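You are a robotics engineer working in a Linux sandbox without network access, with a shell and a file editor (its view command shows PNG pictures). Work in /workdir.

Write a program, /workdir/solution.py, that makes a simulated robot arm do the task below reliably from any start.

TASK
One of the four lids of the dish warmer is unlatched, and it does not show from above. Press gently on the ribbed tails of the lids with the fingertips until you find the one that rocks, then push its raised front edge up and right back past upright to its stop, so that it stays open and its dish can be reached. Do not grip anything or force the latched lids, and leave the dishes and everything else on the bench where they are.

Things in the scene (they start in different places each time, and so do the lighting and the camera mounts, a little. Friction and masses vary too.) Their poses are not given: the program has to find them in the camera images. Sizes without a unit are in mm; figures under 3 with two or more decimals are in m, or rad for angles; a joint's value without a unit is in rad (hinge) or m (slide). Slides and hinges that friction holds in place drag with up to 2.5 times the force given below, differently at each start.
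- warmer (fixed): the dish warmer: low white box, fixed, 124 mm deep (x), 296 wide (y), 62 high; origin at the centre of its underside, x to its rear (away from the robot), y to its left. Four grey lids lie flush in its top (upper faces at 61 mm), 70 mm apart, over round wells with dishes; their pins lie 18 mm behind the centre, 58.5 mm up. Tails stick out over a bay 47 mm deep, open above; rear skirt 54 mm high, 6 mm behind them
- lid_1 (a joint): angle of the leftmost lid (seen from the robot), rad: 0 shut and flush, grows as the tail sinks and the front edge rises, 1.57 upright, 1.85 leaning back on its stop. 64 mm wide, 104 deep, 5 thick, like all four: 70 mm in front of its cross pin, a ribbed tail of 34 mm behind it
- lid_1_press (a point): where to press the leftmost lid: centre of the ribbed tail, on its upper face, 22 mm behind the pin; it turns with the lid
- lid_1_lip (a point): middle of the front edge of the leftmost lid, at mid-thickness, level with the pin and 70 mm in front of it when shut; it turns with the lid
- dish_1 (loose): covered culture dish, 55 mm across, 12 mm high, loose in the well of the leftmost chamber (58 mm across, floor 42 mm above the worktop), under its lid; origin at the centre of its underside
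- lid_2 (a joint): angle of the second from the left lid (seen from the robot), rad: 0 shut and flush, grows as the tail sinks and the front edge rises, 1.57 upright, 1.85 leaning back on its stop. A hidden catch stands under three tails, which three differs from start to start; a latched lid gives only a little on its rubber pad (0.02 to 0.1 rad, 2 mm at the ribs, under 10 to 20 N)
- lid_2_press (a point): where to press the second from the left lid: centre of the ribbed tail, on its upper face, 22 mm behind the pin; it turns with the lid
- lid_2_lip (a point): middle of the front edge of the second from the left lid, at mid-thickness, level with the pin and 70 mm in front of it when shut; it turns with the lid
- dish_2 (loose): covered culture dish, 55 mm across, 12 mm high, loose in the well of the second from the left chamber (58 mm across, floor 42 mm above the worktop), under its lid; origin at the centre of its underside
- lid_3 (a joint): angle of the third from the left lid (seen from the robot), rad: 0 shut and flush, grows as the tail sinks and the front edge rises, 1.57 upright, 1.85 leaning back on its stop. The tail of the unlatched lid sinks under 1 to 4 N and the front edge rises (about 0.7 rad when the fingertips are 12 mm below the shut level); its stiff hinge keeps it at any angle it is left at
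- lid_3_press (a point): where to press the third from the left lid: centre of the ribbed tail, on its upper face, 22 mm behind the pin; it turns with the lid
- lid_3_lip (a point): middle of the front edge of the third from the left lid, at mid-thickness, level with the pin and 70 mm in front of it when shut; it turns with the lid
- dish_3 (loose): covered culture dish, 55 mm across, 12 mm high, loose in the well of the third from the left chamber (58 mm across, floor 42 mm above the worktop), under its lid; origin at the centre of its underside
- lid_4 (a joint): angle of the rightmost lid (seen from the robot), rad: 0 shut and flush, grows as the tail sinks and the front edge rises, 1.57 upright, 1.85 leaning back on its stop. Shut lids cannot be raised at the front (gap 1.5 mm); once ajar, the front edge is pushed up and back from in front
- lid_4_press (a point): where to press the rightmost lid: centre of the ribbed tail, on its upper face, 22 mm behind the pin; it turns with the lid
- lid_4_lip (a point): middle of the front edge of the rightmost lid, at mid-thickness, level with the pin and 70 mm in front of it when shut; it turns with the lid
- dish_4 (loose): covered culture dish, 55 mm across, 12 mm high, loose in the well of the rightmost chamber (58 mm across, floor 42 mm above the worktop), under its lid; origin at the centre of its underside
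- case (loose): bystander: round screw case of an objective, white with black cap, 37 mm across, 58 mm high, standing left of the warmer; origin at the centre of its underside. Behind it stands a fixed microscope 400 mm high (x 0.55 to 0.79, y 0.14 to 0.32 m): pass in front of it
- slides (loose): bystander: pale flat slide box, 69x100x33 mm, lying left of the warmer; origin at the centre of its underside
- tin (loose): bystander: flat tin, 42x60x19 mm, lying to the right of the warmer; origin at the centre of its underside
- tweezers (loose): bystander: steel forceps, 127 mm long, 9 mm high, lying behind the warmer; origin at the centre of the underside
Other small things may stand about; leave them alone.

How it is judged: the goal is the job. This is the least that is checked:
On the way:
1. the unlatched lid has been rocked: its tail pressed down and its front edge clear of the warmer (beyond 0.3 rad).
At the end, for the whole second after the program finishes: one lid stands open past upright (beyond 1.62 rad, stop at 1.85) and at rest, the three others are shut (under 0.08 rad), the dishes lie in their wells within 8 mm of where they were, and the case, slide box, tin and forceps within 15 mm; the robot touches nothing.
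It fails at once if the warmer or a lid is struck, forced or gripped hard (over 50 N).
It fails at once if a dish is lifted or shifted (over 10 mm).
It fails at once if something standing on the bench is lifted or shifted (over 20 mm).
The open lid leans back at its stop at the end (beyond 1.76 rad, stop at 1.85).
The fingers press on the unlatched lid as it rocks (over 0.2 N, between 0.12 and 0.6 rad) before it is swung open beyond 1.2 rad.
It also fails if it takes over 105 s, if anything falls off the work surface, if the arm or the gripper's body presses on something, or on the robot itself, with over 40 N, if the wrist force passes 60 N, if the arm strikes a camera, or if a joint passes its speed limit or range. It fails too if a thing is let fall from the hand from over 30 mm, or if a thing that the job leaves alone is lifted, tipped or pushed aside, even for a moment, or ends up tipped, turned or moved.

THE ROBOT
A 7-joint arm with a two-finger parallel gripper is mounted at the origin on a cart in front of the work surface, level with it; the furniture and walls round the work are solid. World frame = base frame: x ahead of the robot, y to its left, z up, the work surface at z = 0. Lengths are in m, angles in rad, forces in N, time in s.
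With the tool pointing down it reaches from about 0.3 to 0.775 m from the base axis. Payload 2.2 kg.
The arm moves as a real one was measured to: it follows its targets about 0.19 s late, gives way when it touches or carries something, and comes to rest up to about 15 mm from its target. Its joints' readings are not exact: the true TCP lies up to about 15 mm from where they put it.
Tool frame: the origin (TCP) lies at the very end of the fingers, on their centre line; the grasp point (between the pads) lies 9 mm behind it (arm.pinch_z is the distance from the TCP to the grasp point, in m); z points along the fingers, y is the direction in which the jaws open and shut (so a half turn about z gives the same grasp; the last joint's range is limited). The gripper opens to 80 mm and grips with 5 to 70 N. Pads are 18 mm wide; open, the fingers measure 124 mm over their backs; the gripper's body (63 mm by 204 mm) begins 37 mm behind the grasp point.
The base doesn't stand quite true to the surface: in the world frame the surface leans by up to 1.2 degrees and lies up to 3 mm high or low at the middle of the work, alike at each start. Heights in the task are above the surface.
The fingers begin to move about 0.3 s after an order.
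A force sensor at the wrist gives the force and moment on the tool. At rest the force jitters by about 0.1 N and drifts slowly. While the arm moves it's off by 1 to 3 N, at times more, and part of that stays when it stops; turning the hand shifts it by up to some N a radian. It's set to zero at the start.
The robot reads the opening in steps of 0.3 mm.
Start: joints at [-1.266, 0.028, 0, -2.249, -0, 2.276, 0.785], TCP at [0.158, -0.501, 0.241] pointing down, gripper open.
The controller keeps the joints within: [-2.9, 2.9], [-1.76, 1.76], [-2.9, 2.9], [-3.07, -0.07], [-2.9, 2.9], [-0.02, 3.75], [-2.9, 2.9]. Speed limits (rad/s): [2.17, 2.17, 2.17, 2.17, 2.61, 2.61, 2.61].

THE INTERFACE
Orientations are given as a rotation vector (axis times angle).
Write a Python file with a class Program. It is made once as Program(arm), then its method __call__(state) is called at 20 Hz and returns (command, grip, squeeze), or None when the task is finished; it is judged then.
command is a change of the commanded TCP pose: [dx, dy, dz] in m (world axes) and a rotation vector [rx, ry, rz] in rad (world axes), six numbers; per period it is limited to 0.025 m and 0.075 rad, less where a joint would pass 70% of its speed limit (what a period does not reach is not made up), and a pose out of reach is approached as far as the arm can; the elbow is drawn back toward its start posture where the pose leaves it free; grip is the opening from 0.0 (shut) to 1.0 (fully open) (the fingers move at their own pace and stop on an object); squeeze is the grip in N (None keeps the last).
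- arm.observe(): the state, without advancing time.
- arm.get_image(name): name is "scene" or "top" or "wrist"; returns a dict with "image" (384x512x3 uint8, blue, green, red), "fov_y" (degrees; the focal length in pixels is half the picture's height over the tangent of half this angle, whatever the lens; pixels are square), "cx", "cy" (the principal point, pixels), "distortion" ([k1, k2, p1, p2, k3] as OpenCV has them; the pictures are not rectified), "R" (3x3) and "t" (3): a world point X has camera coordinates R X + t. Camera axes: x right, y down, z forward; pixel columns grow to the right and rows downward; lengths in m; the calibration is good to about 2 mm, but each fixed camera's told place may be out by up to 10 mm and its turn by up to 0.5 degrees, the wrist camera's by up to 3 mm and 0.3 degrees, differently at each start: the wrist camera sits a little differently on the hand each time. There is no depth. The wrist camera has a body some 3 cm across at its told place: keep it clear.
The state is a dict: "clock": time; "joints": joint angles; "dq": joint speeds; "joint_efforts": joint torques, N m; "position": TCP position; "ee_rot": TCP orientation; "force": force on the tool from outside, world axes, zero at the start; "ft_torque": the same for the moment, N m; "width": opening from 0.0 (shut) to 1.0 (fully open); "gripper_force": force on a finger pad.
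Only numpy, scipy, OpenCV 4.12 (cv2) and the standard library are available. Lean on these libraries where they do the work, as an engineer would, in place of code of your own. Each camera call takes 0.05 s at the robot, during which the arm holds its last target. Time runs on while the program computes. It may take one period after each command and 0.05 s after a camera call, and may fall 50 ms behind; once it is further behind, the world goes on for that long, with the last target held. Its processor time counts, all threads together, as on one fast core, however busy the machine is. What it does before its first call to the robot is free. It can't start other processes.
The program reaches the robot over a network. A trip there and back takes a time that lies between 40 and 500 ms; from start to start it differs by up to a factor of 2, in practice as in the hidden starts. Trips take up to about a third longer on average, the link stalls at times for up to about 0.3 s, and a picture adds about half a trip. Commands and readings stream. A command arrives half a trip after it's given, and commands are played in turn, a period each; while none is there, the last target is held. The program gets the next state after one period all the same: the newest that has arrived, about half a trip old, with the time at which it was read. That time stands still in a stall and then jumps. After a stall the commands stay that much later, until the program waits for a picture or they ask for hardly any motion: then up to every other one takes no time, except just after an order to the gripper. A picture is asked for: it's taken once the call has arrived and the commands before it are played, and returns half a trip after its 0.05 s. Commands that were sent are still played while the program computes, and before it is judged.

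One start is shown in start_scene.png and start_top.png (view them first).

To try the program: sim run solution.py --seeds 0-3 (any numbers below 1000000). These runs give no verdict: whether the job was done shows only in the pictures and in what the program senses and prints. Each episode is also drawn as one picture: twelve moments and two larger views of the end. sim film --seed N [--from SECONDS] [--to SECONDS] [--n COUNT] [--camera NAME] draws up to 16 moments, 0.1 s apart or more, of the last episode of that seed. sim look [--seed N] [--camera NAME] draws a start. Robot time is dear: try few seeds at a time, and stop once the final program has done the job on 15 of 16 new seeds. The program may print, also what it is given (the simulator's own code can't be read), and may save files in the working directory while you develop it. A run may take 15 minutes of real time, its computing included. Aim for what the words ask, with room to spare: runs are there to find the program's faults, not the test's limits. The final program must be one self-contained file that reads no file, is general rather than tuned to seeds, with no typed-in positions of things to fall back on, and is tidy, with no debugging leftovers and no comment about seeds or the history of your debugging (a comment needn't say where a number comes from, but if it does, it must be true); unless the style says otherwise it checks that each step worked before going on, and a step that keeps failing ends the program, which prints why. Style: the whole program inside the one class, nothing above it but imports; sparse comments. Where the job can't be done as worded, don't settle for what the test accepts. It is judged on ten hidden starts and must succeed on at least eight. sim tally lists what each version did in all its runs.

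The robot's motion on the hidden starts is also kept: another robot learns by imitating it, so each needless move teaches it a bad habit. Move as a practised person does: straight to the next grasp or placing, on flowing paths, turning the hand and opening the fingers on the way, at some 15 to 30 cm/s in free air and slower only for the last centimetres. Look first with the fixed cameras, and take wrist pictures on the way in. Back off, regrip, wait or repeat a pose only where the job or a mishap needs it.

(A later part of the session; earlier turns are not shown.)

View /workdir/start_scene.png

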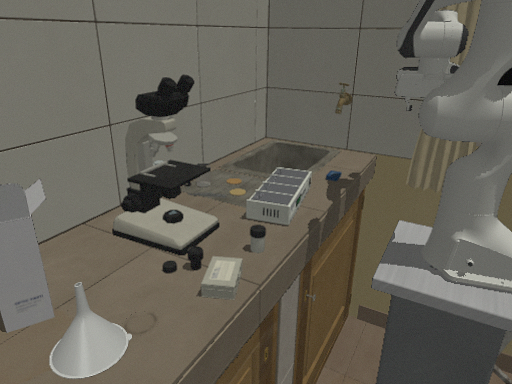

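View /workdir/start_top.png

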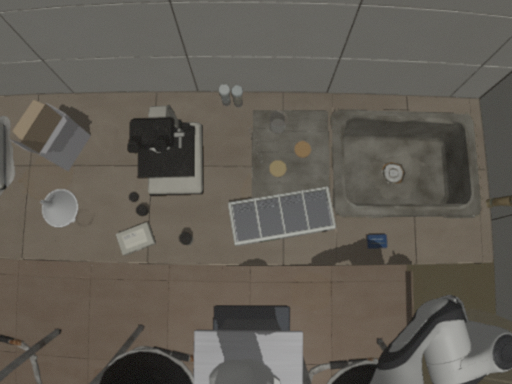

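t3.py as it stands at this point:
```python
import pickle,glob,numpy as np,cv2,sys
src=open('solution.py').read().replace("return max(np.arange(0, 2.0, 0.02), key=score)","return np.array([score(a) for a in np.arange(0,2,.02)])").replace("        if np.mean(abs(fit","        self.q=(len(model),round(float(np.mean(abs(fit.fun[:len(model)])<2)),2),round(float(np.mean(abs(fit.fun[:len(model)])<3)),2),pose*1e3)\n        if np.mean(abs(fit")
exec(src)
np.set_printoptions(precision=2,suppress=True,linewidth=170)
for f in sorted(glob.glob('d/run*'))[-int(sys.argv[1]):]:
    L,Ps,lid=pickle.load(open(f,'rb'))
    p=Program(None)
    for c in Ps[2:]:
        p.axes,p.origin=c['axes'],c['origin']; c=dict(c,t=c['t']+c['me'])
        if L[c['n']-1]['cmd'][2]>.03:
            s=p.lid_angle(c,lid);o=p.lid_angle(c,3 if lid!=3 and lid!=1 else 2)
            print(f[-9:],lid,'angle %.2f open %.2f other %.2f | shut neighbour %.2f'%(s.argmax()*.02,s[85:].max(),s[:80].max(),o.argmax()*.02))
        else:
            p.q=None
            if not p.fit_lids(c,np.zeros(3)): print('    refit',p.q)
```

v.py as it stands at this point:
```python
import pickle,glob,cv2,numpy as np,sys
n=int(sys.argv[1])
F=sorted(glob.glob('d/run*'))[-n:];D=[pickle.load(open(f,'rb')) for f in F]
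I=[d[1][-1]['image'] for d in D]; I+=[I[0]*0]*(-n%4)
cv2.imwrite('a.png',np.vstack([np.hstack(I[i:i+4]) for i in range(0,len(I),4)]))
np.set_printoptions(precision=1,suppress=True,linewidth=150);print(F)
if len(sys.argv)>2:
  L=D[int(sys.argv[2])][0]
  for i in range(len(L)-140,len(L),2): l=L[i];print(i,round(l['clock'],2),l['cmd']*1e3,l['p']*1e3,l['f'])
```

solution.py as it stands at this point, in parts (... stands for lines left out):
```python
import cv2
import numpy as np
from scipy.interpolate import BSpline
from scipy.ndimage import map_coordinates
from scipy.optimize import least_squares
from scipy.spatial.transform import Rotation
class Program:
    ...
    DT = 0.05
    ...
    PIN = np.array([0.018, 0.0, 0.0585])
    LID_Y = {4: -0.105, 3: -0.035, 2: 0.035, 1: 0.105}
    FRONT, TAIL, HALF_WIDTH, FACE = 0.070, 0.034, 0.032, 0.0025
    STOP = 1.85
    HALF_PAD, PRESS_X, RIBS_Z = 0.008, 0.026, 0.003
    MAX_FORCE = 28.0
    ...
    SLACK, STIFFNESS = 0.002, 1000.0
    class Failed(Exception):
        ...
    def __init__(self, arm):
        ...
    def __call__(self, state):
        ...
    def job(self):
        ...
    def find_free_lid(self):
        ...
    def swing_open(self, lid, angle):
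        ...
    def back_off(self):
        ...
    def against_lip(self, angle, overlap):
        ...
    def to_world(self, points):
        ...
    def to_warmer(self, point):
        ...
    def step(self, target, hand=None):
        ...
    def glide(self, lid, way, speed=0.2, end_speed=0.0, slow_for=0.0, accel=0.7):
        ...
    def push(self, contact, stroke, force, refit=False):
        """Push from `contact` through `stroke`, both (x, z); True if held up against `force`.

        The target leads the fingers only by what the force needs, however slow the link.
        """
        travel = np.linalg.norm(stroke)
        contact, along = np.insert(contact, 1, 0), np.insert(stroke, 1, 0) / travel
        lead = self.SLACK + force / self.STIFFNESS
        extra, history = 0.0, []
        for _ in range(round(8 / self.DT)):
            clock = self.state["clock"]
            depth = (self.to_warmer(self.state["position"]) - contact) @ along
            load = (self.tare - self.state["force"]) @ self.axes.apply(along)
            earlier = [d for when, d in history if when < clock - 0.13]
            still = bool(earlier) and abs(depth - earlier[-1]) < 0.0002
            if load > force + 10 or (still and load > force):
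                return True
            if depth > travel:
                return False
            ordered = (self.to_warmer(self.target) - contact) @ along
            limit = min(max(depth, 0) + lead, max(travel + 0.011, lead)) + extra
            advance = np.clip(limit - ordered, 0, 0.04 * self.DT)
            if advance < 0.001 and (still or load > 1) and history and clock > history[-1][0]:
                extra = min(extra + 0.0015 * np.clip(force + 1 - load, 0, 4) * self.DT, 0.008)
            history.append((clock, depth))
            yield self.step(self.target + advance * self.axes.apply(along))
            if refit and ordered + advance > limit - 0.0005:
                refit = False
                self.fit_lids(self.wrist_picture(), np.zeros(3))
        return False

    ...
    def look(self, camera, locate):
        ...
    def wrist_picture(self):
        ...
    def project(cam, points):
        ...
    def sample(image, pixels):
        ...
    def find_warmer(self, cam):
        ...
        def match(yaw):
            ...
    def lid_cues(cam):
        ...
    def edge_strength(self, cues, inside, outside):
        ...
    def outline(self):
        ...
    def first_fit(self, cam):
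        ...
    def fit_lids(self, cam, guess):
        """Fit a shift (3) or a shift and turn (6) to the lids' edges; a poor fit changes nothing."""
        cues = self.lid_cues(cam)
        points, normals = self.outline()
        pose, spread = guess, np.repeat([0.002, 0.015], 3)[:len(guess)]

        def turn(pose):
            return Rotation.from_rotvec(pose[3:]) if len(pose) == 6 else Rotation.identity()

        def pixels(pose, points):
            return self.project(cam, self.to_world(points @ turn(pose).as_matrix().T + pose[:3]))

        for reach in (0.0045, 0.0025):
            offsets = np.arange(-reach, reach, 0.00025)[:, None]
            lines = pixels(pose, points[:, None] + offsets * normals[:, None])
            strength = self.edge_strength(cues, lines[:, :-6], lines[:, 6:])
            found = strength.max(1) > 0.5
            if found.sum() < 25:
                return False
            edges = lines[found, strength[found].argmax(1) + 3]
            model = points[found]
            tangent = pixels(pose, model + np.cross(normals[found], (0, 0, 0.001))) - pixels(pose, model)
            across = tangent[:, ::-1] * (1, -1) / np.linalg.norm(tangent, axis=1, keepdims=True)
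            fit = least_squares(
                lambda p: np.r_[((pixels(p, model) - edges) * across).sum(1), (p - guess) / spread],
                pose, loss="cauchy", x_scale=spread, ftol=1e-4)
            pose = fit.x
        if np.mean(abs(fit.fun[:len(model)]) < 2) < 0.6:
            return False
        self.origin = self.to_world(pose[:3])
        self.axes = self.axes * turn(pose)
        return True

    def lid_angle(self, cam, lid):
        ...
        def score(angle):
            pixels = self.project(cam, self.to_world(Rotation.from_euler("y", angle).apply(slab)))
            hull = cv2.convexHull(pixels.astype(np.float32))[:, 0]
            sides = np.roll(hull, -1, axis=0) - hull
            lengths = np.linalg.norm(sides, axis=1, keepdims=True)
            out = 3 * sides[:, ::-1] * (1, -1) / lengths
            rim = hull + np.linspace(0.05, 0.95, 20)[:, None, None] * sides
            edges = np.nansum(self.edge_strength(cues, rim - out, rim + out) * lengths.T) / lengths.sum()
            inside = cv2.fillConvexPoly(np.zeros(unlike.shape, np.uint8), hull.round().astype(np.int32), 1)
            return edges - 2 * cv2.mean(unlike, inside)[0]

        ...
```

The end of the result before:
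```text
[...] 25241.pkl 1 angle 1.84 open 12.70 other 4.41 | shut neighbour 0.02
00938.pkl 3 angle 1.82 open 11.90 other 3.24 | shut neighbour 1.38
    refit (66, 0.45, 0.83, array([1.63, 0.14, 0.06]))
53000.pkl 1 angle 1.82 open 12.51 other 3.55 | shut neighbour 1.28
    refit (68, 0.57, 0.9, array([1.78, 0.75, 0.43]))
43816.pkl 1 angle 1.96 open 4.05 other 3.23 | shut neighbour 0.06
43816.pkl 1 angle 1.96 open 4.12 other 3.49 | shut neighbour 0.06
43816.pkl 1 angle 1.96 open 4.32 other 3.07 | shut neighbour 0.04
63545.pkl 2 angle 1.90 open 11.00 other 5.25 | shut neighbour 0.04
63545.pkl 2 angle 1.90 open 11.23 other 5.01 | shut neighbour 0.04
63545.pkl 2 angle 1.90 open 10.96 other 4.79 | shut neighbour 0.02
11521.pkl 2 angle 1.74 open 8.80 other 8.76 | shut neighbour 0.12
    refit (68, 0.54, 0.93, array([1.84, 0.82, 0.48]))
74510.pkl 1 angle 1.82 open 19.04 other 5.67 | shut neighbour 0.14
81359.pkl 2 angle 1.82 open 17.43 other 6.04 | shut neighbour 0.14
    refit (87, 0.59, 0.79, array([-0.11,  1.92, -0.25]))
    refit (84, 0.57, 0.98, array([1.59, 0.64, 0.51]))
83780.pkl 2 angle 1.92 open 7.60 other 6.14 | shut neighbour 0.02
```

```bash
cd /workdir; python3 - <<'E'
s=open('solution.py').read()
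def rep(a,b):
    global s
    assert a in s,a; s=s.replace(a,b)
rep("edges = np.nansum(self.edge_strength(cues, rim - out, rim + out) * lengths.T) / lengths.sum()","strength = np.nan_to_num(self.edge_strength(cues, rim - out, rim + out)).mean(0)")
rep("return edges - 2 * cv2.mean","return np.average(strength, weights=lengths[:, 0]) - cv2.mean")
rep("[:len(model)]) < 2)","[:len(model)]) < 3)")
rep('''best."""
        cues''','''best."""
        self.fit_lids(cam, np.zeros(3))
        cues''')
open('solution.py','w').write(s)
E
python3 t3.py 11; python3 -c "
import pickle,cv2,numpy as np
a=pickle.load(open('d/run_1799216990874883780.pkl','rb'))[1][5]['image'];b=pickle.load(open('d/run_1799216941229611521.pkl','rb'))[1][-1]['image']
cv2.imwrite('a.png',cv2.resize(np.hstack([a[100:300,180:420],b[100:300,180:420]]),None,fx=4,fy=4,interpolation=cv2.INTER_CUBIC))"
```

View /workdir/a.png

```text
06384.pkl 4 angle 1.88 open 0.21 other -0.34 | shut neighbour 0.02
11032.pkl 3 angle 1.82 open 0.80 other 0.11 | shut neighbour 0.00
25241.pkl 1 angle 1.82 open 0.97 other -0.55 | shut neighbour 0.02
00938.pkl 3 angle 1.80 open 0.38 other -0.04 | shut neighbour 0.00
53000.pkl 1 angle 1.80 open 0.28 other -0.13 | shut neighbour 0.08
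43816.pkl 1 angle 1.52 open -0.08 other -0.02 | shut neighbour 0.00
43816.pkl 1 angle 1.54 open -0.09 other -0.01 | shut neighbour 0.00
43816.pkl 1 angle 1.54 open -0.09 other 0.01 | shut neighbour 0.00
63545.pkl 2 angle 1.84 open 0.33 other -0.13 | shut neighbour 0.02
63545.pkl 2 angle 1.84 open 0.40 other -0.13 | shut neighbour 0.00
63545.pkl 2 angle 1.84 open 0.38 other -0.14 | shut neighbour 0.00
11521.pkl 2 angle 1.82 open 0.69 other -0.18 | shut neighbour 0.02
74510.pkl 1 angle 1.82 open 0.98 other -0.22 | shut neighbour 0.02
81359.pkl 2 angle 1.82 open 0.97 other -0.24 | shut neighbour 0.00
83780.pkl 2 angle 1.82 open 0.33 other -0.41 | shut neighbour 0.00
```

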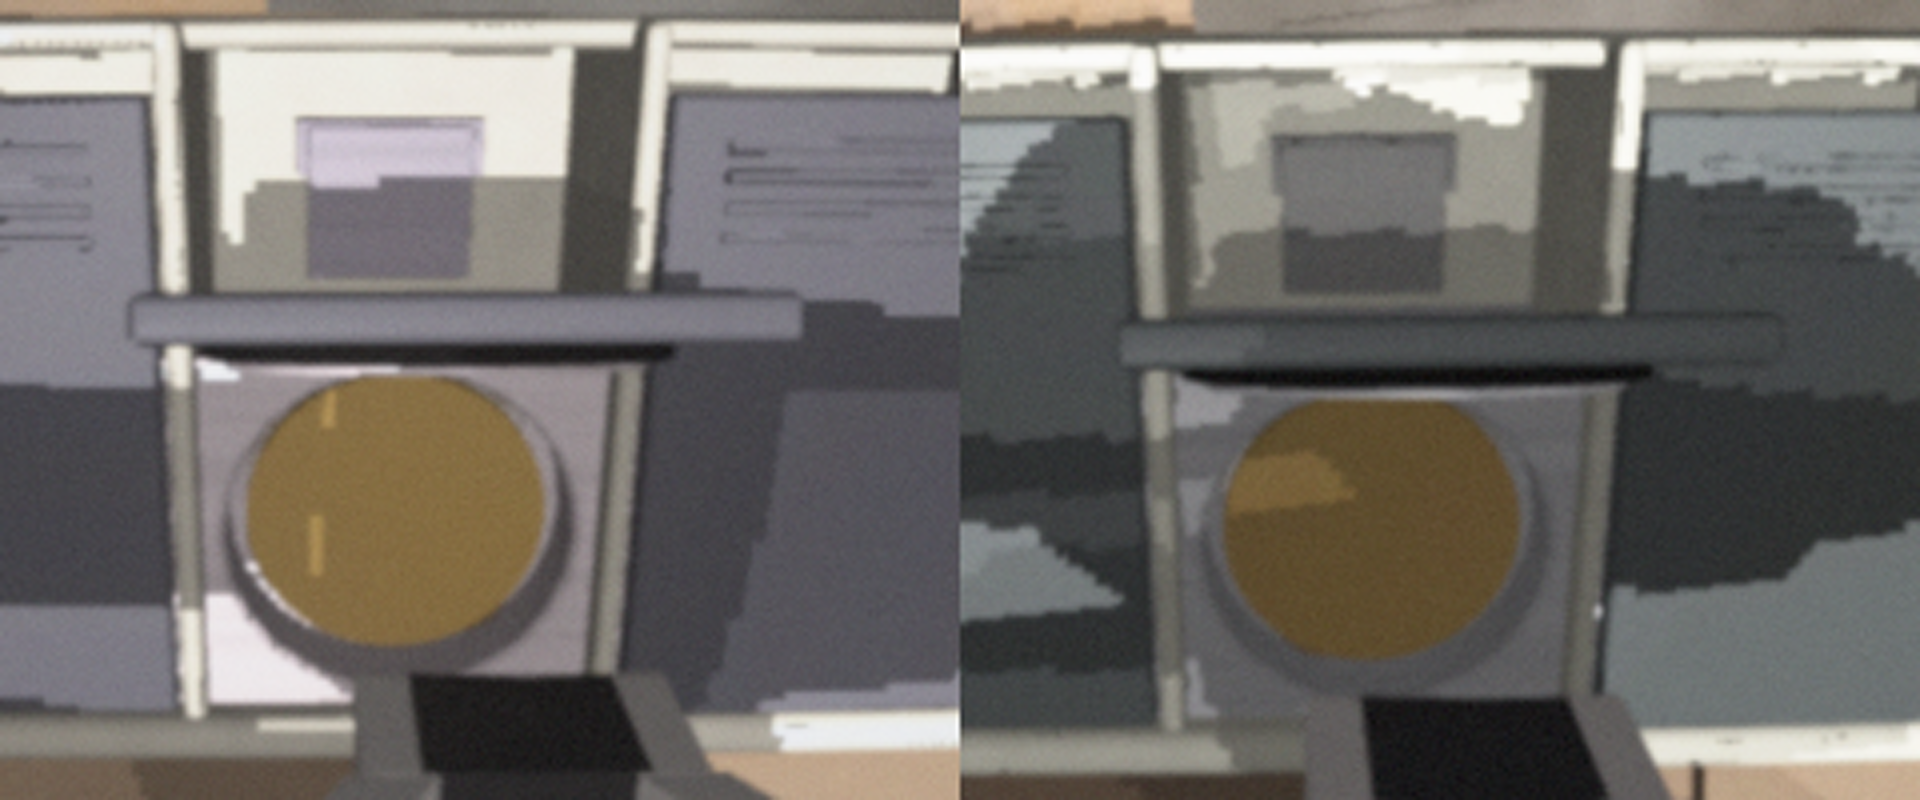

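```bash
cd /workdir; sed -i 's/np.clip(force + 1 - load, 0, 4)/np.clip(force + 2 - load, 0, 4)/' solution.py; cat solution.py dbg_tail.py > dbg.py; cp dbg.py fault.py; cat >> fault.py <<'E'
B2=Program
class Program(B2):
    skipped=False
    def swing_open(s,lid,angle):
        if not s.skipped:
            s.skipped=True
            yield from s.glide(lid,[(.026,.02),(.01,.1),(-.04,.1)]); print('skipped at',angle); return False
        return (yield from super().swing_open(lid,angle))
E
sim run fault.py --seeds 9; sim run dbg.py --seeds 4,10,11; python3 v.py 4
```

View /workdir/a.png

```bash
cd /workdir; sed -n 1,185p solution.py
```

```text
seed 9: ran (14.8 s)
  peaks (forces smoothed over 0.04 s; joint_speed as a share of its limit): {'wrist_N': 11.65, 'joint_speed': 0.25}
  printed:
      fit True [ -8.8 -13.5  -1.8] [0.  1.7 0. ]
      fit True [ 0.4  3.6 -1. ]
    push True t 3.7-4.8 p [  23.9 -105.6    3.6] cmd [  29.6 -108.6   -6.5] f [-5.5  2.3 10.1]
      fit True [ 0.3 -0.1  1.7]
    push False t 5.6-7.1 p [ 26.2 -35.1  -1.7] cmd [ 25.7 -34.9 -13.5] f [-0.7  1.   3.5]
    push False t 7.1-7.9 p [ 25.1 -35.4 -10.3] cmd [ 21.9 -34.9 -25. ] f [-0.5  0.5  3.5]
    skipped at 0.8749347308786354
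      fit True [-0.2 -1.4  1. ]
    swing 3 1.0
    push True t 11.2-12.2 p [  4.6 -38.6  52.8] cmd [ 13.6 -35.   50.9] f [-4.4 -0.6  2.6]
      fit True [1.1 0.3 1.3]
    Lid 3 is open at its stop (seen at 1.82 rad).
    d/run_1799217161411623297.pkl
seed 9 drawn, picture: /workdir/pics/film_23_9.png
1 run
seed 4: ran (16.95 s)
  peaks (forces smoothed over 0.04 s; joint_speed as a share of its limit): {'wrist_N': 12.8, 'joint_speed': 0.29}
  printed:
      fit True [  7.2 -13.6  -3.8] [ 0.  -0.9  0. ]
      fit True [-0.1  1.9 -0.3]
    push True t 3.7-4.9 p [  24.3 -104.4    4.8] cmd [  30.1 -106.9   -6.5] f [-6.   1.8 11.3]
      fit True [1.4 0.7 0.9]
    push True t 5.7-6.8 p [ 25.5 -35.1   4.5] cmd [ 24.6 -35.7  -7.4] f [-4.1  1.3 11.6]
      fit True [1.6 0.7 0.5]
    push False t 7.6-9.9 p [24.6 34.6 -1.5] cmd [ 24.4  34.3 -18.6] f [-1.9  0.6  6.4]
    push False t 9.9-10.9 p [ 24.8  34.1 -10. ] cmd [ 21.9  34.3 -26.2] f [-0.2  0.   5.5]
    swing 2 0.9
    push True t 13.4-14.3 p [ 5.  32.  52.4] cmd [14.  35.  50.9] f [-4.5 -0.4  2.8]
      fit True [ 1.2 -0.9  1.8]
    Lid 2 is open at its stop (seen at 1.82 rad).
    d/run_1799217185518980560.pkl
seed 10: ran (15.12 s)
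  peaks (forces smoothed over 0.04 s; joint_speed as a share of its limit): {'wrist_N': 12.71, 'joint_speed': 0.29}
  printed:
      fit True [  1.8 -11.2  -4.1] [0.  1.7 0. ]
      fit True [ 1.1  2.6 -0.5]
    push True t 3.4-4.3 p [  22.7 -104.5    4.6] cmd [  28.9 -107.6   -6.5] f [-6.5  1.6 11.3]
      fit True [1.4 0.7 0.9]
    push True t 5.1-6.0 p [ 25.3 -34.6   4.5] cmd [ 24.6 -35.7  -7.4] f [-4.   1.2 11.5]
      fit True [1.3 0.7 1.1]
    push False t 6.9-8.6 p [24.3 35.  -1.8] cmd [ 24.7  34.3 -16. ] f [-0.8  0.6  4.9]
    push False t 8.6-9.3 p [23.8 34.4 -9.6] cmd [ 21.9  34.3 -24.7] f [-0.1 -0.3  4.8]
    swing 2 0.91
    push True t 11.8-12.7 p [ 4.9 33.4 52.9] cmd [12.3 35.  50.9] f [-3.8 -0.3  3.1]
      fit True [-0.4 -1.1  1.6]
    Lid 2 is open at its stop (seen at 1.84 rad).
    d/run_1799217184487606202.pkl
seed 11: ran (12.61 s)
  peaks (forces smoothed over 0.04 s; joint_speed as a share of its limit): {'wrist_N': 5.59, 'joint_speed': 0.3}
  printed:
      fit True [12.8 -5.  -4.9] [0.  2.4 0. ]
      fit True [-1.9  2.1 -0.2]
    push False t 3.4-5.4 p [  26.3 -105.5   -1.6] cmd [  31.9 -107.1  -17.2] f [-2.4  1.7  5.7]
    push False t 5.4-6.3 p [  28.7 -106.6  -11.5] cmd [  28.5 -107.1  -27.5] f [-0.1  0.5  4.2]
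    swing 4 0.82
    push True t 8.8-10.0 p [   7.  -106.9   52.2] cmd [  17.4 -105.    50.9] f [-3.9  0.2  2.1]
      fit True [ 0.7 -0.6  2.2]
    Lid 4 is open at its stop (seen at 1.86 rad).
    d/run_1799217181807897276.pkl
seed 4 drawn, picture: /workdir/pics/film_26_4.png
seed 10 drawn, picture: /workdir/pics/film_26_10.png
seed 11 drawn, picture: /workdir/pics/film_26_11.png
3 run
['d/run_1799217161411623297.pkl', 'd/run_1799217181807897276.pkl', 'd/run_1799217184487606202.pkl', 'd/run_1799217185518980560.pkl']
```

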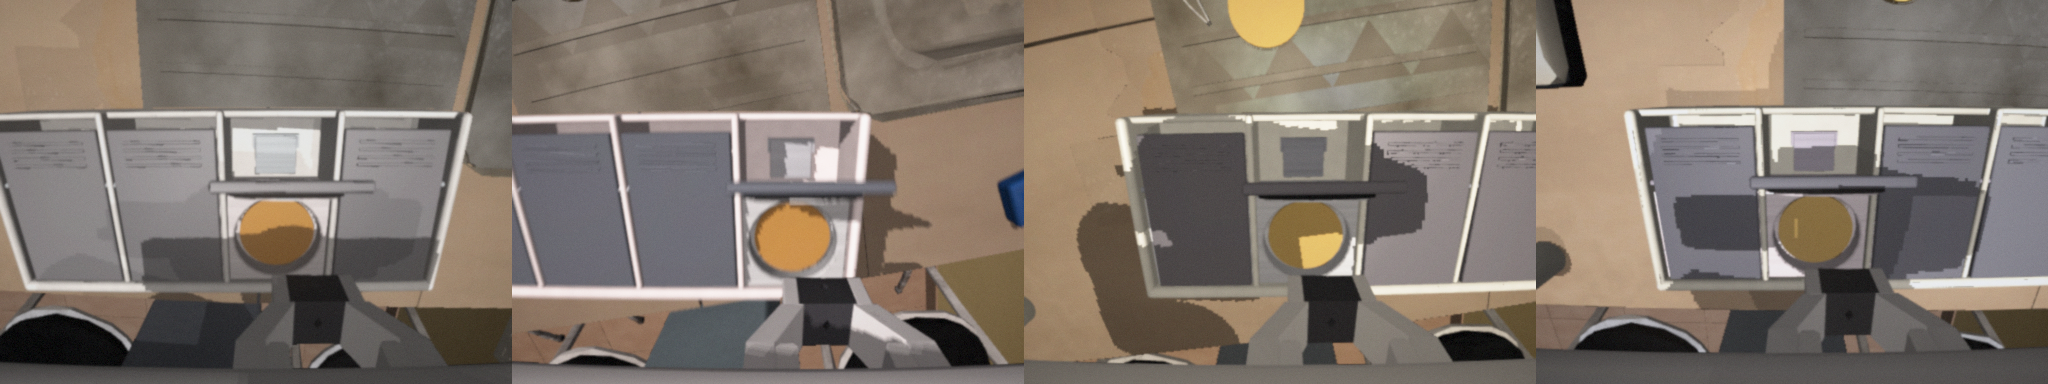

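```text
import cv2
import numpy as np
from scipy.interpolate import BSpline
from scipy.ndimage import map_coordinates
from scipy.optimize import least_squares
from scipy.spatial.transform import Rotation


class Program:
    """Presses the lids' tails from right to left and swings open the lid that rocks."""

    DT = 0.05
    # Warmer frame: x to its rear, y to its left, origin midway along the line of the pins.
    PIN = np.array([0.018, 0.0, 0.0585])
    LID_Y = {4: -0.105, 3: -0.035, 2: 0.035, 1: 0.105}
    FRONT, TAIL, HALF_WIDTH, FACE = 0.070, 0.034, 0.032, 0.0025
    STOP = 1.85
    HALF_PAD, PRESS_X, RIBS_Z = 0.008, 0.026, 0.003
    MAX_FORCE = 28.0
    # Pushing with a force F, the arm stays about SLACK + F / STIFFNESS short of its target.
    SLACK, STIFFNESS = 0.002, 1000.0

    class Failed(Exception):
        pass

    def __init__(self, arm):
        self.arm = arm
        self.steps = self.job()
        self.state = self.target = self.hand = self.tare = None
        self.axes = self.origin = self.mount_error = None

    def __call__(self, state):
        self.state = state
        if self.tare is not None and np.linalg.norm(state["force"] - self.tare) > self.MAX_FORCE:
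            self.tare, self.steps = None, self.back_off()
        try:
            return next(self.steps), 0.0, 10.0
        except StopIteration:
            return None
        except self.Failed as why:
            print("Stopped:", why)
            return None

    # The job

    def job(self):
        self.target = np.array(self.state["position"])
        self.hand = Rotation.from_rotvec(self.state["ee_rot"])
        self.look("top", self.find_warmer)
        yield from self.glide(4, [(-0.06, 0.13), (0.01, 0.09)], speed=0.3)
        self.look("wrist", self.first_fit)
        yield self.step(self.target)
        self.tare = np.array(self.state["force"])

        lid, angle = yield from self.find_free_lid()
        for _ in range(3):
            at_stop = yield from self.swing_open(lid, angle)
            seen = self.lid_angle(self.wrist_picture(), lid)
            if at_stop and seen > 1.7:
                print(f"Lid {lid} is open at its stop (seen at {seen:.2f} rad).")
                return
            angle = max(seen, 0.6)
        raise self.Failed(f"lid {lid} is not confirmed at its stop (felt: {at_stop}, seen: {seen:.2f} rad)")

    def find_free_lid(self):
        tail = (self.PRESS_X, self.RIBS_Z)
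        for force, order in ((7.5, (4, 3, 2, 1)), (12.0, (1, 2, 3, 4))):
            for lid in order:
                x, y, z = self.to_warmer(self.target)
                # Coming from the front, joint friction leaves the arm a little short.
                way, aim = ([(x, y, 0.026)], self.PRESS_X) if z < 0.02 else ([], self.PRESS_X + 0.004)
                yield from self.glide(lid, way + [(aim, 0.028), (aim, 0.007)], end_speed=0.04)
                latched = yield from self.push(tail, (0.0, -0.0045), force, refit=True)
                if latched:
                    continue
                blocked = yield from self.push(tail, (-0.004, -0.012), force + 4)
                x, _, z = self.to_warmer(self.state["position"])
                if self.RIBS_Z - z > 0.007:
                    # The reading is late: the fingers run on about halfway to their target.
                    z = z if blocked else (z + self.to_warmer(self.target)[2] + self.SLACK) / 2
                    edge = x - self.HALF_PAD
                    return lid, np.arctan2(-z, edge) + np.arcsin(self.FACE / np.hypot(edge, z))
        yield from self.glide(lid, [(self.PRESS_X, 0.05)])
        raise self.Failed("no lid rocks under a gentle press")

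    def swing_open(self, lid, angle):
        x, _, z = self.to_warmer(self.target)
        over = max(self.FRONT * np.sin(min(angle + 0.15, np.pi / 2)) + 0.02, z)
        # The fingers rise faster than the lip, so that their friction lifts it and cannot jam it.
        arc = [self.against_lip(a, overlap) for a, overlap in
               zip(np.linspace(min(angle - 0.15, 1.4), 1.75, 6), (0.03, 0.027, 0.022, 0.019, 0.018, 0.018))]
        front, low = arc[0]
        way = [(x + 0.004, 0.02), (0.0, over)] if z < 0.02 else []
        way += [(front - 0.016, over), (front - 0.016, low)]
        yield from self.glide(lid, way + arc, end_speed=0.04, slow_for=0.075)
        stop = self.against_lip(self.STOP, 0.015)
        blocked = yield from self.push(stop, (0.012, 0.0), 4.0)
        x, _, z = self.to_warmer(self.state["position"])
        yield from self.glide(lid, [(x - 0.015, z + 0.003), (-0.04, 0.10)])
        return blocked and abs(x - stop[0]) < 0.009

    def back_off(self):
        yield from self.glide(None, [self.to_warmer(self.state["position"]) + (0, 0, 0.04)])
        raise self.Failed("the hand met an unexpectedly large force")

    def against_lip(self, angle, overlap):
        """TCP (x, z) with the fingers against the lid, reaching `overlap` below its front edge."""
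        s, c = np.sin(angle), np.cos(angle)
        reach = self.FRONT if c > 0 else self.FRONT - overlap
        return -reach * c - self.FACE * s - self.HALF_PAD, max(self.FRONT * s - overlap, 0.012)

    # Motion

    def to_world(self, points):
        return np.asarray(points) @ self.axes.as_matrix().T + self.origin

    def to_warmer(self, point):
        return self.axes.inv().apply(point - self.origin)

    def step(self, target, hand=None):
        hand = self.hand if hand is None else hand
        command = np.r_[target - self.target, (hand * self.hand.inv()).as_rotvec()]
        self.target, self.hand = target, hand
        return command

    def glide(self, lid, way, speed=0.2, end_speed=0.0, slow_for=0.0, accel=0.7):
        """Rounded path by points (x, y, z), or (x, z) in line with a lid, squaring the hand."""
        # Off-centre on the leftmost lid, to keep the hand away from the microscope.
        y = self.LID_Y.get(lid, 0.0) - (0.006 if lid == 1 else 0.0)
        way = [p if len(p) == 3 else (p[0], y, p[1]) for p in way]
        corners = np.vstack([self.target, self.to_world(way)])
        degree = min(2, len(way))
        knots = np.pad(np.linspace(0, 1, len(corners) - degree + 1), degree, "edge")
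        curve = BSpline(knots, corners, degree)
        u = np.linspace(0, 1, 300)
        ds = np.linalg.norm(np.diff(curve(u), axis=0), axis=1)
        s = np.r_[0, np.cumsum(ds)]
        bend = np.linalg.norm(np.cross(curve(u, 1), curve(u, 2)), axis=1) + 1e-12
        radius = np.linalg.norm(curve(u, 1), axis=1) ** 3 / bend
        v2 = np.clip(accel * radius, 0.03**2, speed**2)
        v2 = np.where(s > s[-1] - slow_for, np.minimum(v2, 0.09**2), v2)
        v2[0], v2[-1] = 0.0, end_speed**2
        gain = 2 * accel * s
        v2 = np.minimum.accumulate(v2 - gain) + gain
        v2 = np.minimum.accumulate((v2 + gain)[::-1])[::-1] - gain
        v = np.sqrt(np.maximum(v2, 1e-8))
        t = np.r_[0, np.cumsum(2 * ds / (v[1:] + v[:-1]))]
        start = self.hand
        turn = (self.axes * Rotation.from_euler("x", np.pi) * start.inv()).as_rotvec()
        for now in np.linspace(0, t[-1], int(t[-1] / self.DT) + 2)[1:]:
            turned = Rotation.from_rotvec(turn * np.interp(now, t, s) / s[-1])
            yield self.step(curve(np.interp(now, t, u)), turned * start)

    def push(self, contact, stroke, force, refit=False):
        """Push from `contact` through `stroke`, both (x, z); True if held up against `force`.

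        The target leads the fingers only by what the force needs, however slow the link.
        """
        travel = np.linalg.norm(stroke)
        contact, along = np.insert(contact, 1, 0), np.insert(stroke, 1, 0) / travel
        lead = self.SLACK + force / self.STIFFNESS
        extra, history = 0.0, []
        for _ in range(round(8 / self.DT)):
            clock = self.state["clock"]
            depth = (self.to_warmer(self.state["position"]) - contact) @ along
            load = (self.tare - self.state["force"]) @ self.axes.apply(along)
            earlier = [d for when, d in history if when < clock - 0.13]
            still = bool(earlier) and abs(depth - earlier[-1]) < 0.0002
            if load > force + 10 or (still and load > force):
                return True
            if depth > travel:
                return False
            ordered = (self.to_warmer(self.target) - contact) @ along
            limit = min(max(depth, 0) + lead, max(travel + 0.011, lead)) + extra
            advance = np.clip(limit - ordered, 0, 0.04 * self.DT)
            if advance < 0.001 and (still or load > 1) and history and clock > history[-1][0]:
                extra = min(extra + 0.0015 * np.clip(force + 2 - load, 0, 4) * self.DT, 0.008)
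            history.append((clock, depth))
            yield self.step(self.target + advance * self.axes.apply(along))
            if refit and ordered + advance > limit - 0.0005:
                refit = False
                self.fit_lids(self.wrist_picture(), np.zeros(3))
        return False

    # Vision
```

```bash
cd /workdir; python3 - <<'E'
s=open('solution.py').read()
def rep(a,b):
    global s
    assert a in s,a; s=s.replace(a,b)
rep("        tail = (self.PRESS_X, self.RIBS_Z)\n","")
rep("([], self.PRESS_X + 0.004)","([], self.PRESS_X + 0.003)")
rep("                latched = yield","                tail = (aim, self.RIBS_Z)\n                latched = yield")
rep("(-0.004, -0.012), force + 4","(self.PRESS_X - 0.004 - aim, -0.012), force + 4")
rep("(still and load > force):","(still and load > force and not refit):")
open('solution.py','w').write(s)
E
sim run solution.py --seeds 100-107
```

```text
seed 100: ran (12.45 s)
  peaks (forces smoothed over 0.04 s; joint_speed as a share of its limit): {'wrist_N': 6.1, 'joint_speed': 0.28}
  printed:
    Lid 4 is open at its stop (seen at 1.86 rad).
seed 101: ran (12.99 s)
  peaks (forces smoothed over 0.04 s; joint_speed as a share of its limit): {'wrist_N': 6.6, 'joint_speed': 0.28}
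  printed:
    Lid 4 is open at its stop (seen at 1.84 rad).
seed 102: ran (16.47 s)
  peaks (forces smoothed over 0.04 s; joint_speed as a share of its limit): {'wrist_N': 12.45, 'joint_speed': 0.3}
  printed:
    Lid 1 is open at its stop (seen at 1.82 rad).
seed 103: ran (18.27 s)
  peaks (forces smoothed over 0.04 s; joint_speed as a share of its limit): {'wrist_N': 12.11, 'joint_speed': 0.28}
  printed:
    Lid 1 is open at its stop (seen at 1.82 rad).
seed 104: ran (12.85 s)
  peaks (forces smoothed over 0.04 s; joint_speed as a share of its limit): {'wrist_N': 11.44, 'joint_speed': 0.29}
  printed:
    Lid 3 is open at its stop (seen at 1.78 rad).
seed 105: ran (13.74 s)
  peaks (forces smoothed over 0.04 s; joint_speed as a share of its limit): {'wrist_N': 11.78, 'joint_speed': 0.29}
  printed:
    Lid 3 is open at its stop (seen at 1.82 rad).
seed 106: ran (14.17 s)
  peaks (forces smoothed over 0.04 s; joint_speed as a share of its limit): {'wrist_N': 10.99, 'joint_speed': 0.28}
  printed:
    Lid 3 is open at its stop (seen at 1.84 rad).
seed 107: ran (15.95 s)
  peaks (forces smoothed over 0.04 s; joint_speed as a share of its limit): {'wrist_N': 11.78, 'joint_speed': 0.3}
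  printed:
    Lid 2 is open at its stop (seen at 1.82 rad).
seed 100 drawn, picture: /workdir/pics/film_34_100.png
seed 101 drawn, picture: /workdir/pics/film_34_101.png
seed 102 drawn, picture: /workdir/pics/film_34_102.png
seed 103 drawn, picture: /workdir/pics/film_34_103.png
seed 104 drawn, picture: /workdir/pics/film_34_104.png
seed 105 drawn, picture: /workdir/pics/film_34_105.png
seed 106 drawn, picture: /workdir/pics/film_34_106.png
seed 107 drawn, picture: /workdir/pics/film_34_107.png
8 run
```

```bash
cd /workdir; sim run solution.py --seeds 108-115 | grep -v drawn; sim tally; python3 -c "
import cv2,glob,numpy as np
I=[cv2.resize(cv2.imread(glob.glob(f'pics/film_*_{s}.png')[-1])[675:],None,fx=.55,fy=.55,interpolation=cv2.INTER_AREA) for s in range(100,116)]
I+=[I[0]*0]*2
cv2.imwrite('a.png',np.vstack([np.hstack(I[i:i+3]) for i in range(0,18,3)]))"
```

View /workdir/a.png

```text
seed 108: ran (17.06 s)
  peaks (forces smoothed over 0.04 s; joint_speed as a share of its limit): {'wrist_N': 12.64, 'joint_speed': 0.3}
  printed:
    Lid 1 is open at its stop (seen at 1.82 rad).
seed 109: ran (16.99 s)
  peaks (forces smoothed over 0.04 s; joint_speed as a share of its limit): {'wrist_N': 11.53, 'joint_speed': 0.29}
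  printed:
    Lid 1 is open at its stop (seen at 1.82 rad).
seed 110: ran (16.32 s)
  peaks (forces smoothed over 0.04 s; joint_speed as a share of its limit): {'wrist_N': 11.38, 'joint_speed': 0.29}
  printed:
    Lid 2 is open at its stop (seen at 1.82 rad).
seed 111: ran (13.19 s)
  peaks (forces smoothed over 0.04 s; joint_speed as a share of its limit): {'wrist_N': 11.09, 'joint_speed': 0.26}
  printed:
    Lid 3 is open at its stop (seen at 1.86 rad).
seed 112: ran (18.14 s)
  peaks (forces smoothed over 0.04 s; joint_speed as a share of its limit): {'wrist_N': 11.66, 'joint_speed': 0.28}
  printed:
    Lid 1 is open at its stop (seen at 1.82 rad).
seed 113: ran (14.97 s)
  peaks (forces smoothed over 0.04 s; joint_speed as a share of its limit): {'wrist_N': 11.16, 'joint_speed': 0.28}
  printed:
    Lid 3 is open at its stop (seen at 1.84 rad).
seed 114: ran (15.57 s)
  peaks (forces smoothed over 0.04 s; joint_speed as a share of its limit): {'wrist_N': 12.16, 'joint_speed': 0.27}
  printed:
    Lid 3 is open at its stop (seen at 1.82 rad).
seed 115: ran (15.95 s)
  peaks (forces smoothed over 0.04 s; joint_speed as a share of its limit): {'wrist_N': 13.23, 'joint_speed': 0.28}
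  printed:
    Lid 2 is open at its stop (seen at 1.80 rad).
8 run
version 1, grab.py: 8 runs, on seeds 0-7; peak wrist force 0 N, highest fall 0 mm, largest shift of a thing to be left alone 0 mm
version 2, ex1.py: 3 runs, on seeds 0-2; peak wrist force 12 N, highest fall 0 mm, largest shift of a thing to be left alone 0 mm
version 3, dbg.py: 3 runs, on seeds 0-2; peak wrist force 14 N, highest fall 0 mm, largest shift of a thing to be left alone 0 mm
version 4, dbg.py: 4 runs, on seeds 3-6; peak wrist force 16 N, highest fall 0 mm, largest shift of a thing to be left alone 0 mm
version 5, dbg.py: 4 runs, on seeds 3-4,7-8; peak wrist force 59 N, highest fall 0 mm, largest shift of a thing to be left alone 0 mm
version 6, fault.py: 1 runs, on seeds 9; peak wrist force 12 N, highest fall 0 mm, largest shift of a thing to be left alone 0 mm
version 7, dbg.py: 3 runs, on seeds 4,10-11; peak wrist force 13 N, highest fall 0 mm, largest shift of a thing to be left alone 0 mm
version 8, solution.py as it stands: 16 runs, on seeds 100-115; peak wrist force 13 N, highest fall 0 mm, largest shift of a thing to be left alone 0 mm
```

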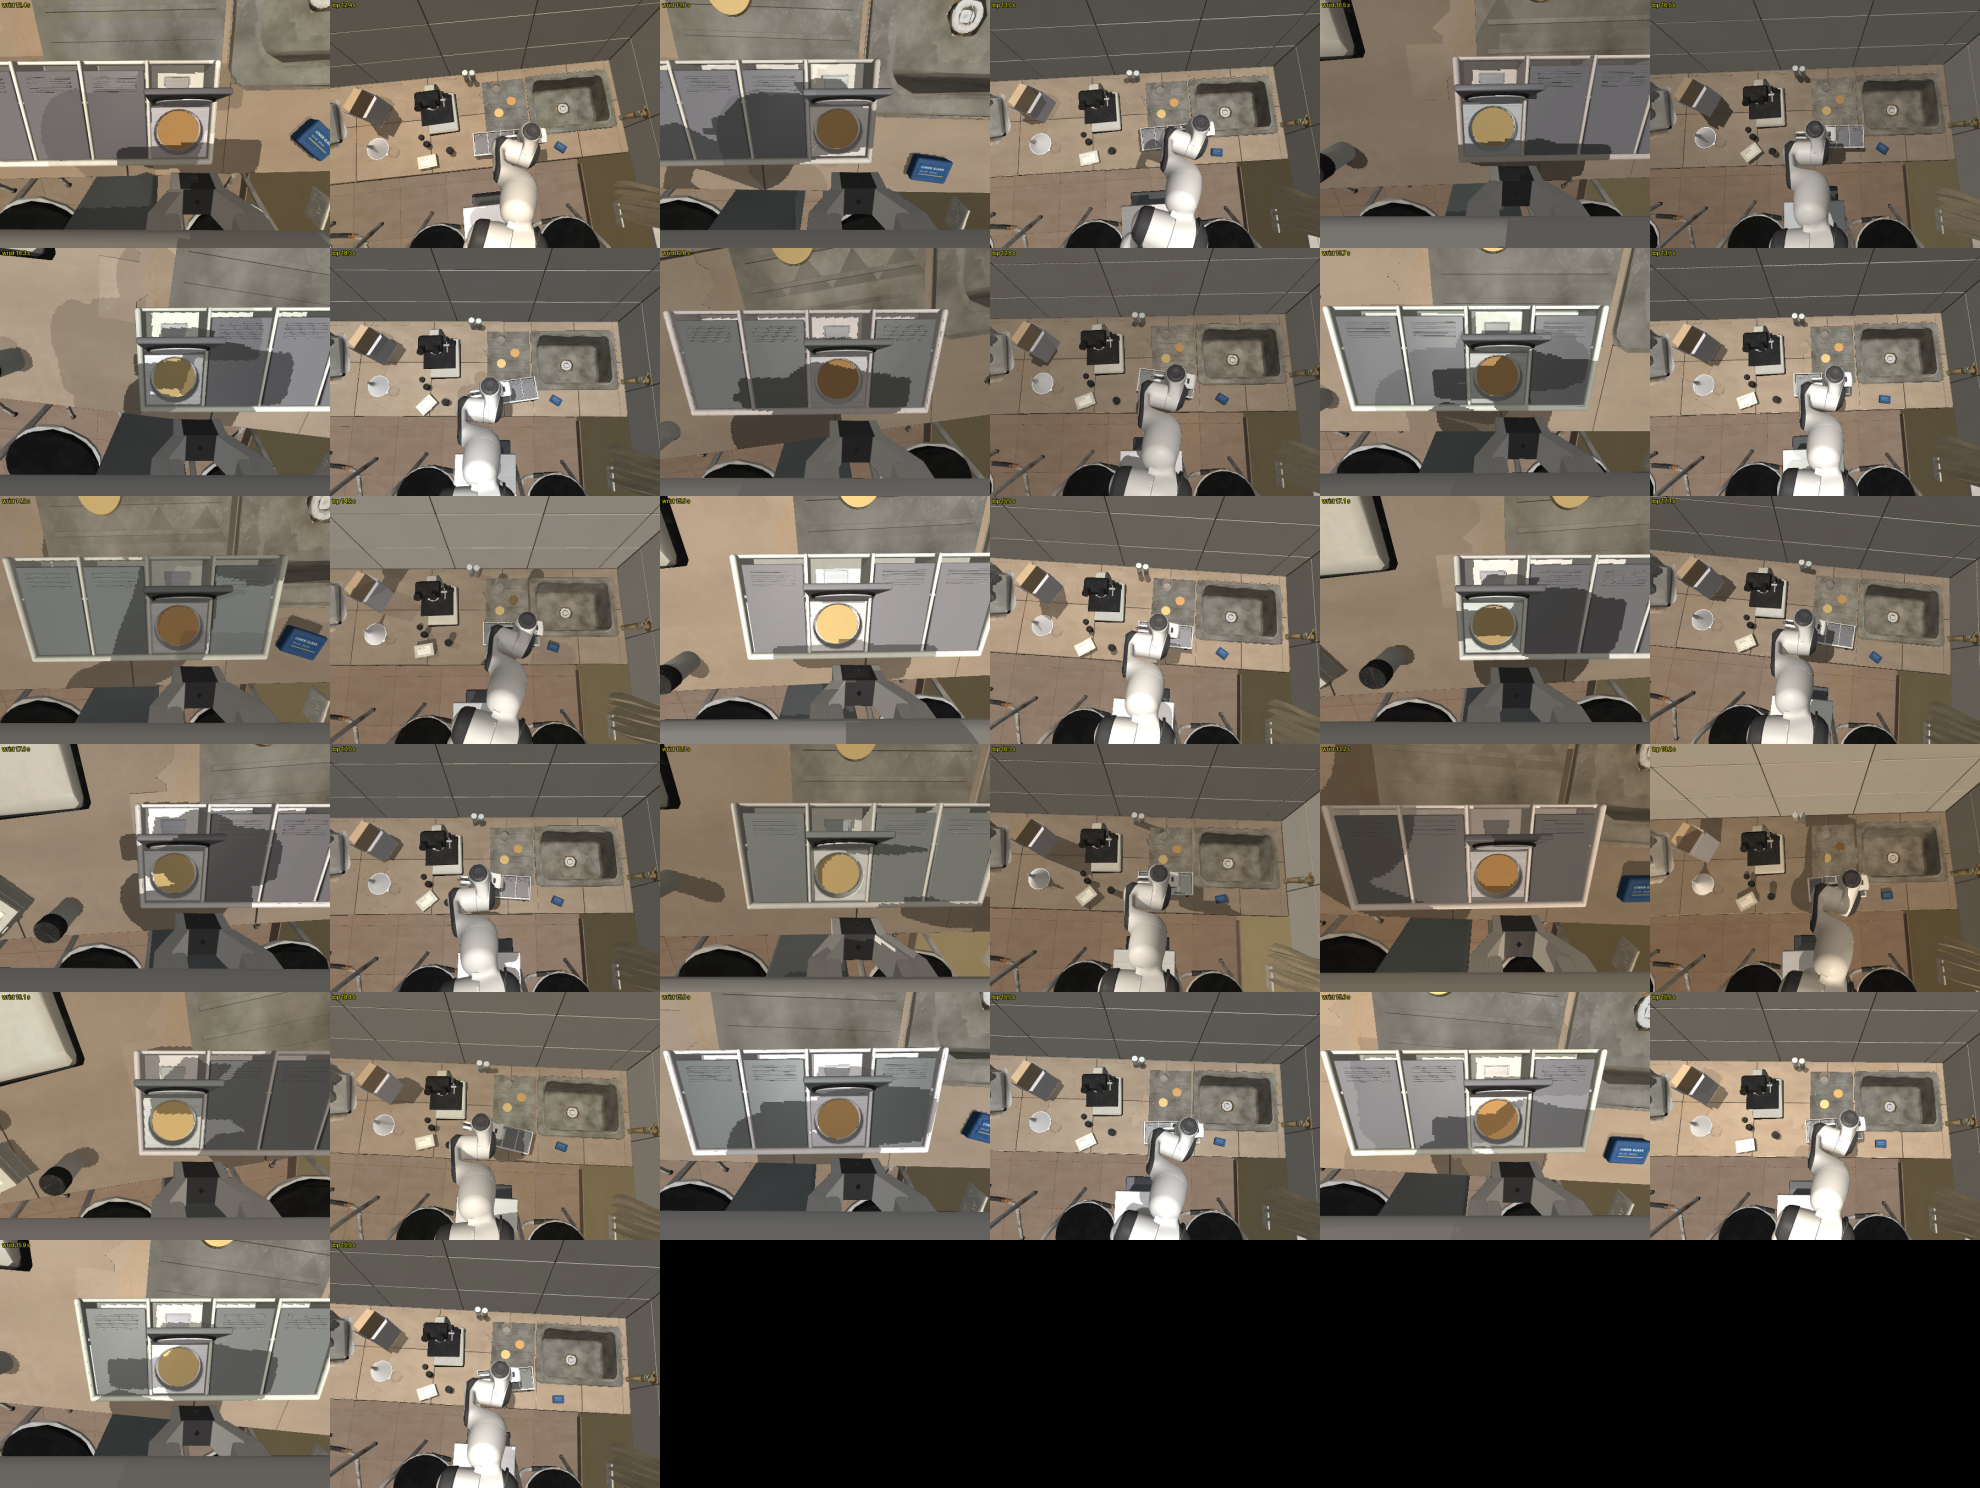

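```bash
cd /workdir; sed -n '184,$p' solution.py; mkdir -p dev; mv d a.png b.png ex1.py grab.py v.py fit.py t?.py dbg*.py fault.py dev/; ls
```

```text

    # Vision

    def look(self, camera, locate):
        for _ in range(3):
            if locate(self.arm.get_image(camera)):
                return
        raise self.Failed(f"the warmer is not to be seen in the {camera} picture")

    def wrist_picture(self):
        cam = self.arm.get_image("wrist")
        return dict(cam, t=cam["t"] + self.mount_error)

    @staticmethod
    def project(cam, points):
        focal = cam["image"].shape[0] / 2 / np.tan(np.radians(cam["fov_y"]) / 2)
        k1, k2, p1, p2, k3 = cam["distortion"]
        seen = points @ np.transpose(cam["R"]) + cam["t"]
        x, y = seen[..., 0] / seen[..., 2], seen[..., 1] / seen[..., 2]
        r2 = x * x + y * y
        scale = 1 + r2 * (k1 + r2 * (k2 + r2 * k3)) + 2 * (p1 * y + p2 * x)
        flat = np.stack([x * scale + p2 * r2, y * scale + p1 * r2], -1)
        return focal * flat + (cam["cx"], cam["cy"])

    @staticmethod
    def sample(image, pixels):
        return map_coordinates(image, [pixels[..., 1], pixels[..., 0]], order=1, cval=np.nan)

    def find_warmer(self, cam):
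        """Match the white rim and dividers in a plan view at the height of the lids."""
        cell = 0.003
        xs, ys = np.mgrid[0.2:0.9:cell, -0.6:0.5:cell]
        plane = np.dstack([xs, ys, np.full_like(xs, self.PIN[2] + self.FACE)])
        white = np.log(cam["image"].min(2).astype(np.float32) + 10)
        plan = cv2.remap(white, self.project(cam, plane).astype(np.float32), None, cv2.INTER_LINEAR)
        ridges = cv2.GaussianBlur(cv2.morphologyEx(plan, cv2.MORPH_TOPHAT, np.ones((7, 7))), (0, 0), 1)
        a, b = np.mgrid[-50:51, -58:59] * cell

        def match(yaw):
            x = abs(a * np.cos(yaw) + b * np.sin(yaw)) - 0.059
            y = abs(b * np.cos(yaw) - a * np.sin(yaw))
            off = np.max([np.abs([x, y, y - 0.07, y - 0.143]).min(0), x, y - 0.143], axis=0)
            frame = np.exp(-0.5 * (off / 0.004) ** 2).astype(np.float32)
            _, score, _, (j, i) = cv2.minMaxLoc(cv2.matchTemplate(ridges, frame, cv2.TM_CCOEFF_NORMED))
            return score, yaw, i + 50, j + 58

        yaw = max(map(match, np.radians(np.arange(-36, 37, 3))))[1]
        score, yaw, i, j = max(map(match, yaw + np.radians(np.linspace(-1.5, 1.5, 7))))
        self.axes = Rotation.from_euler("z", yaw)
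        self.origin = self.axes.apply(self.PIN) + (xs[i, j], ys[i, j], 0)
        return score > 0.5

    @staticmethod
    def lid_cues(cam):
        """Lids are darker and bluer than their frame; the gripper is blanked out."""
        image = np.log(cv2.GaussianBlur(cam["image"].astype(np.float32), (0, 0), 0.8) + 3)
        image[264:, 252:372] = image[300:, 210:440] = image[346:] = np.nan
        return -image[..., 1], image[..., 0] - image[..., 2]

    def edge_strength(self, cues, inside, outside):
        dark, blue = (self.sample(cue, inside) - self.sample(cue, outside) for cue in cues)
        return np.tanh(dark / 0.4) + np.tanh(blue / 0.08)

    def outline(self):
        points, normals = [], []
        for y in self.LID_Y.values():
            for x, dy in np.linspace((-0.064, -0.028), (0.029, 0.028), 24):
                points += [(self.TAIL, y + dy, -self.FACE), (-self.FRONT, y + dy, self.FACE),
                           (x, y + self.HALF_WIDTH, self.FACE), (x, y - self.HALF_WIDTH, self.FACE)]
                normals += [(1, 0, 0), (-1, 0, 0), (0, 1, 0), (0, -1, 0)]
        return np.array(points), np.array(normals)

    def first_fit(self, cam):
        # The row in which the black pads end tells how the camera sits on the hand.
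        rows = np.log(cam["image"][258:286, 298:318].mean((1, 2)) + 3)
        row = 258.5 + np.diff(rows).argmin()
        self.mount_error = np.array([0, np.clip((row - 271) * 0.00037, -0.003, 0.003), 0])
        cam = dict(cam, t=cam["t"] + self.mount_error)

        points, normals = (part[::7] for part in self.outline())
        shifts = np.mgrid[-0.033:0.034:0.003, -0.036:0.037:0.003, -0.016:0.017:0.008].reshape(3, -1).T
        inside, outside = (self.project(cam, self.to_world(shifts[:, None] + points + side * normals))
                           for side in (-0.0025, 0.0025))
        scores = np.nansum(self.edge_strength(self.lid_cues(cam), inside, outside), axis=1)
        return self.fit_lids(cam, np.r_[shifts[scores.argmax()], 0, 0, 0])

    def fit_lids(self, cam, guess):
        """Fit a shift (3) or a shift and turn (6) to the lids' edges; a poor fit changes nothing."""
        cues = self.lid_cues(cam)
        points, normals = self.outline()
        pose, spread = guess, np.repeat([0.002, 0.015], 3)[:len(guess)]

        def turn(pose):
            return Rotation.from_rotvec(pose[3:]) if len(pose) == 6 else Rotation.identity()

        def pixels(pose, points):
            return self.project(cam, self.to_world(points @ turn(pose).as_matrix().T + pose[:3]))

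        for reach in (0.0045, 0.0025):
            offsets = np.arange(-reach, reach, 0.00025)[:, None]
            lines = pixels(pose, points[:, None] + offsets * normals[:, None])
            strength = self.edge_strength(cues, lines[:, :-6], lines[:, 6:])
            found = strength.max(1) > 0.5
            if found.sum() < 25:
                return False
            edges = lines[found, strength[found].argmax(1) + 3]
            model = points[found]
            tangent = pixels(pose, model + np.cross(normals[found], (0, 0, 0.001))) - pixels(pose, model)
            across = tangent[:, ::-1] * (1, -1) / np.linalg.norm(tangent, axis=1, keepdims=True)
            fit = least_squares(
                lambda p: np.r_[((pixels(p, model) - edges) * across).sum(1), (p - guess) / spread],
                pose, loss="cauchy", x_scale=spread, ftol=1e-4)
            pose = fit.x
        if np.mean(abs(fit.fun[:len(model)]) < 3) < 0.6:
            return False
        self.origin = self.to_world(pose[:3])
        self.axes = self.axes * turn(pose)
        return True

    def lid_angle(self, cam, lid):
        """The angle at which the lid's outline and even colour fit the picture best."""
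        self.fit_lids(cam, np.zeros(3))
        cues = self.lid_cues(cam)
        shut = [(x, y + dy, self.FACE) for other, y in self.LID_Y.items() if other != lid
                for x in np.linspace(-0.05, 0.02, 8) for dy in (-0.02, 0, 0.02)]
        tint = np.nanmedian(self.sample(cues[1], self.project(cam, self.to_world(shut))))
        unlike = np.nan_to_num(np.tanh(((cues[1] - tint) / 0.08) ** 2), nan=0.3)
        slab = np.array([(x, self.LID_Y[lid] + side * self.HALF_WIDTH, z)
                         for x in (-self.FRONT, self.TAIL) for side in (-1, 1) for z in (-self.FACE, self.FACE)])

        def score(angle):
            pixels = self.project(cam, self.to_world(Rotation.from_euler("y", angle).apply(slab)))
            hull = cv2.convexHull(pixels.astype(np.float32))[:, 0]
            sides = np.roll(hull, -1, axis=0) - hull
            lengths = np.linalg.norm(sides, axis=1, keepdims=True)
            out = 3 * sides[:, ::-1] * (1, -1) / lengths
            rim = hull + np.linspace(0.05, 0.95, 20)[:, None, None] * sides
            strength = np.nan_to_num(self.edge_strength(cues, rim - out, rim + out)).mean(0)
            inside = cv2.fillConvexPoly(np.zeros(unlike.shape, np.uint8), hull.round().astype(np.int32), 1)
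            return np.average(strength, weights=lengths[:, 0]) - cv2.mean(unlike, inside)[0]

        return max(np.arange(0, 2.0, 0.02), key=score)
dev
pics
solution.py
start_scene.png
start_top.png
```

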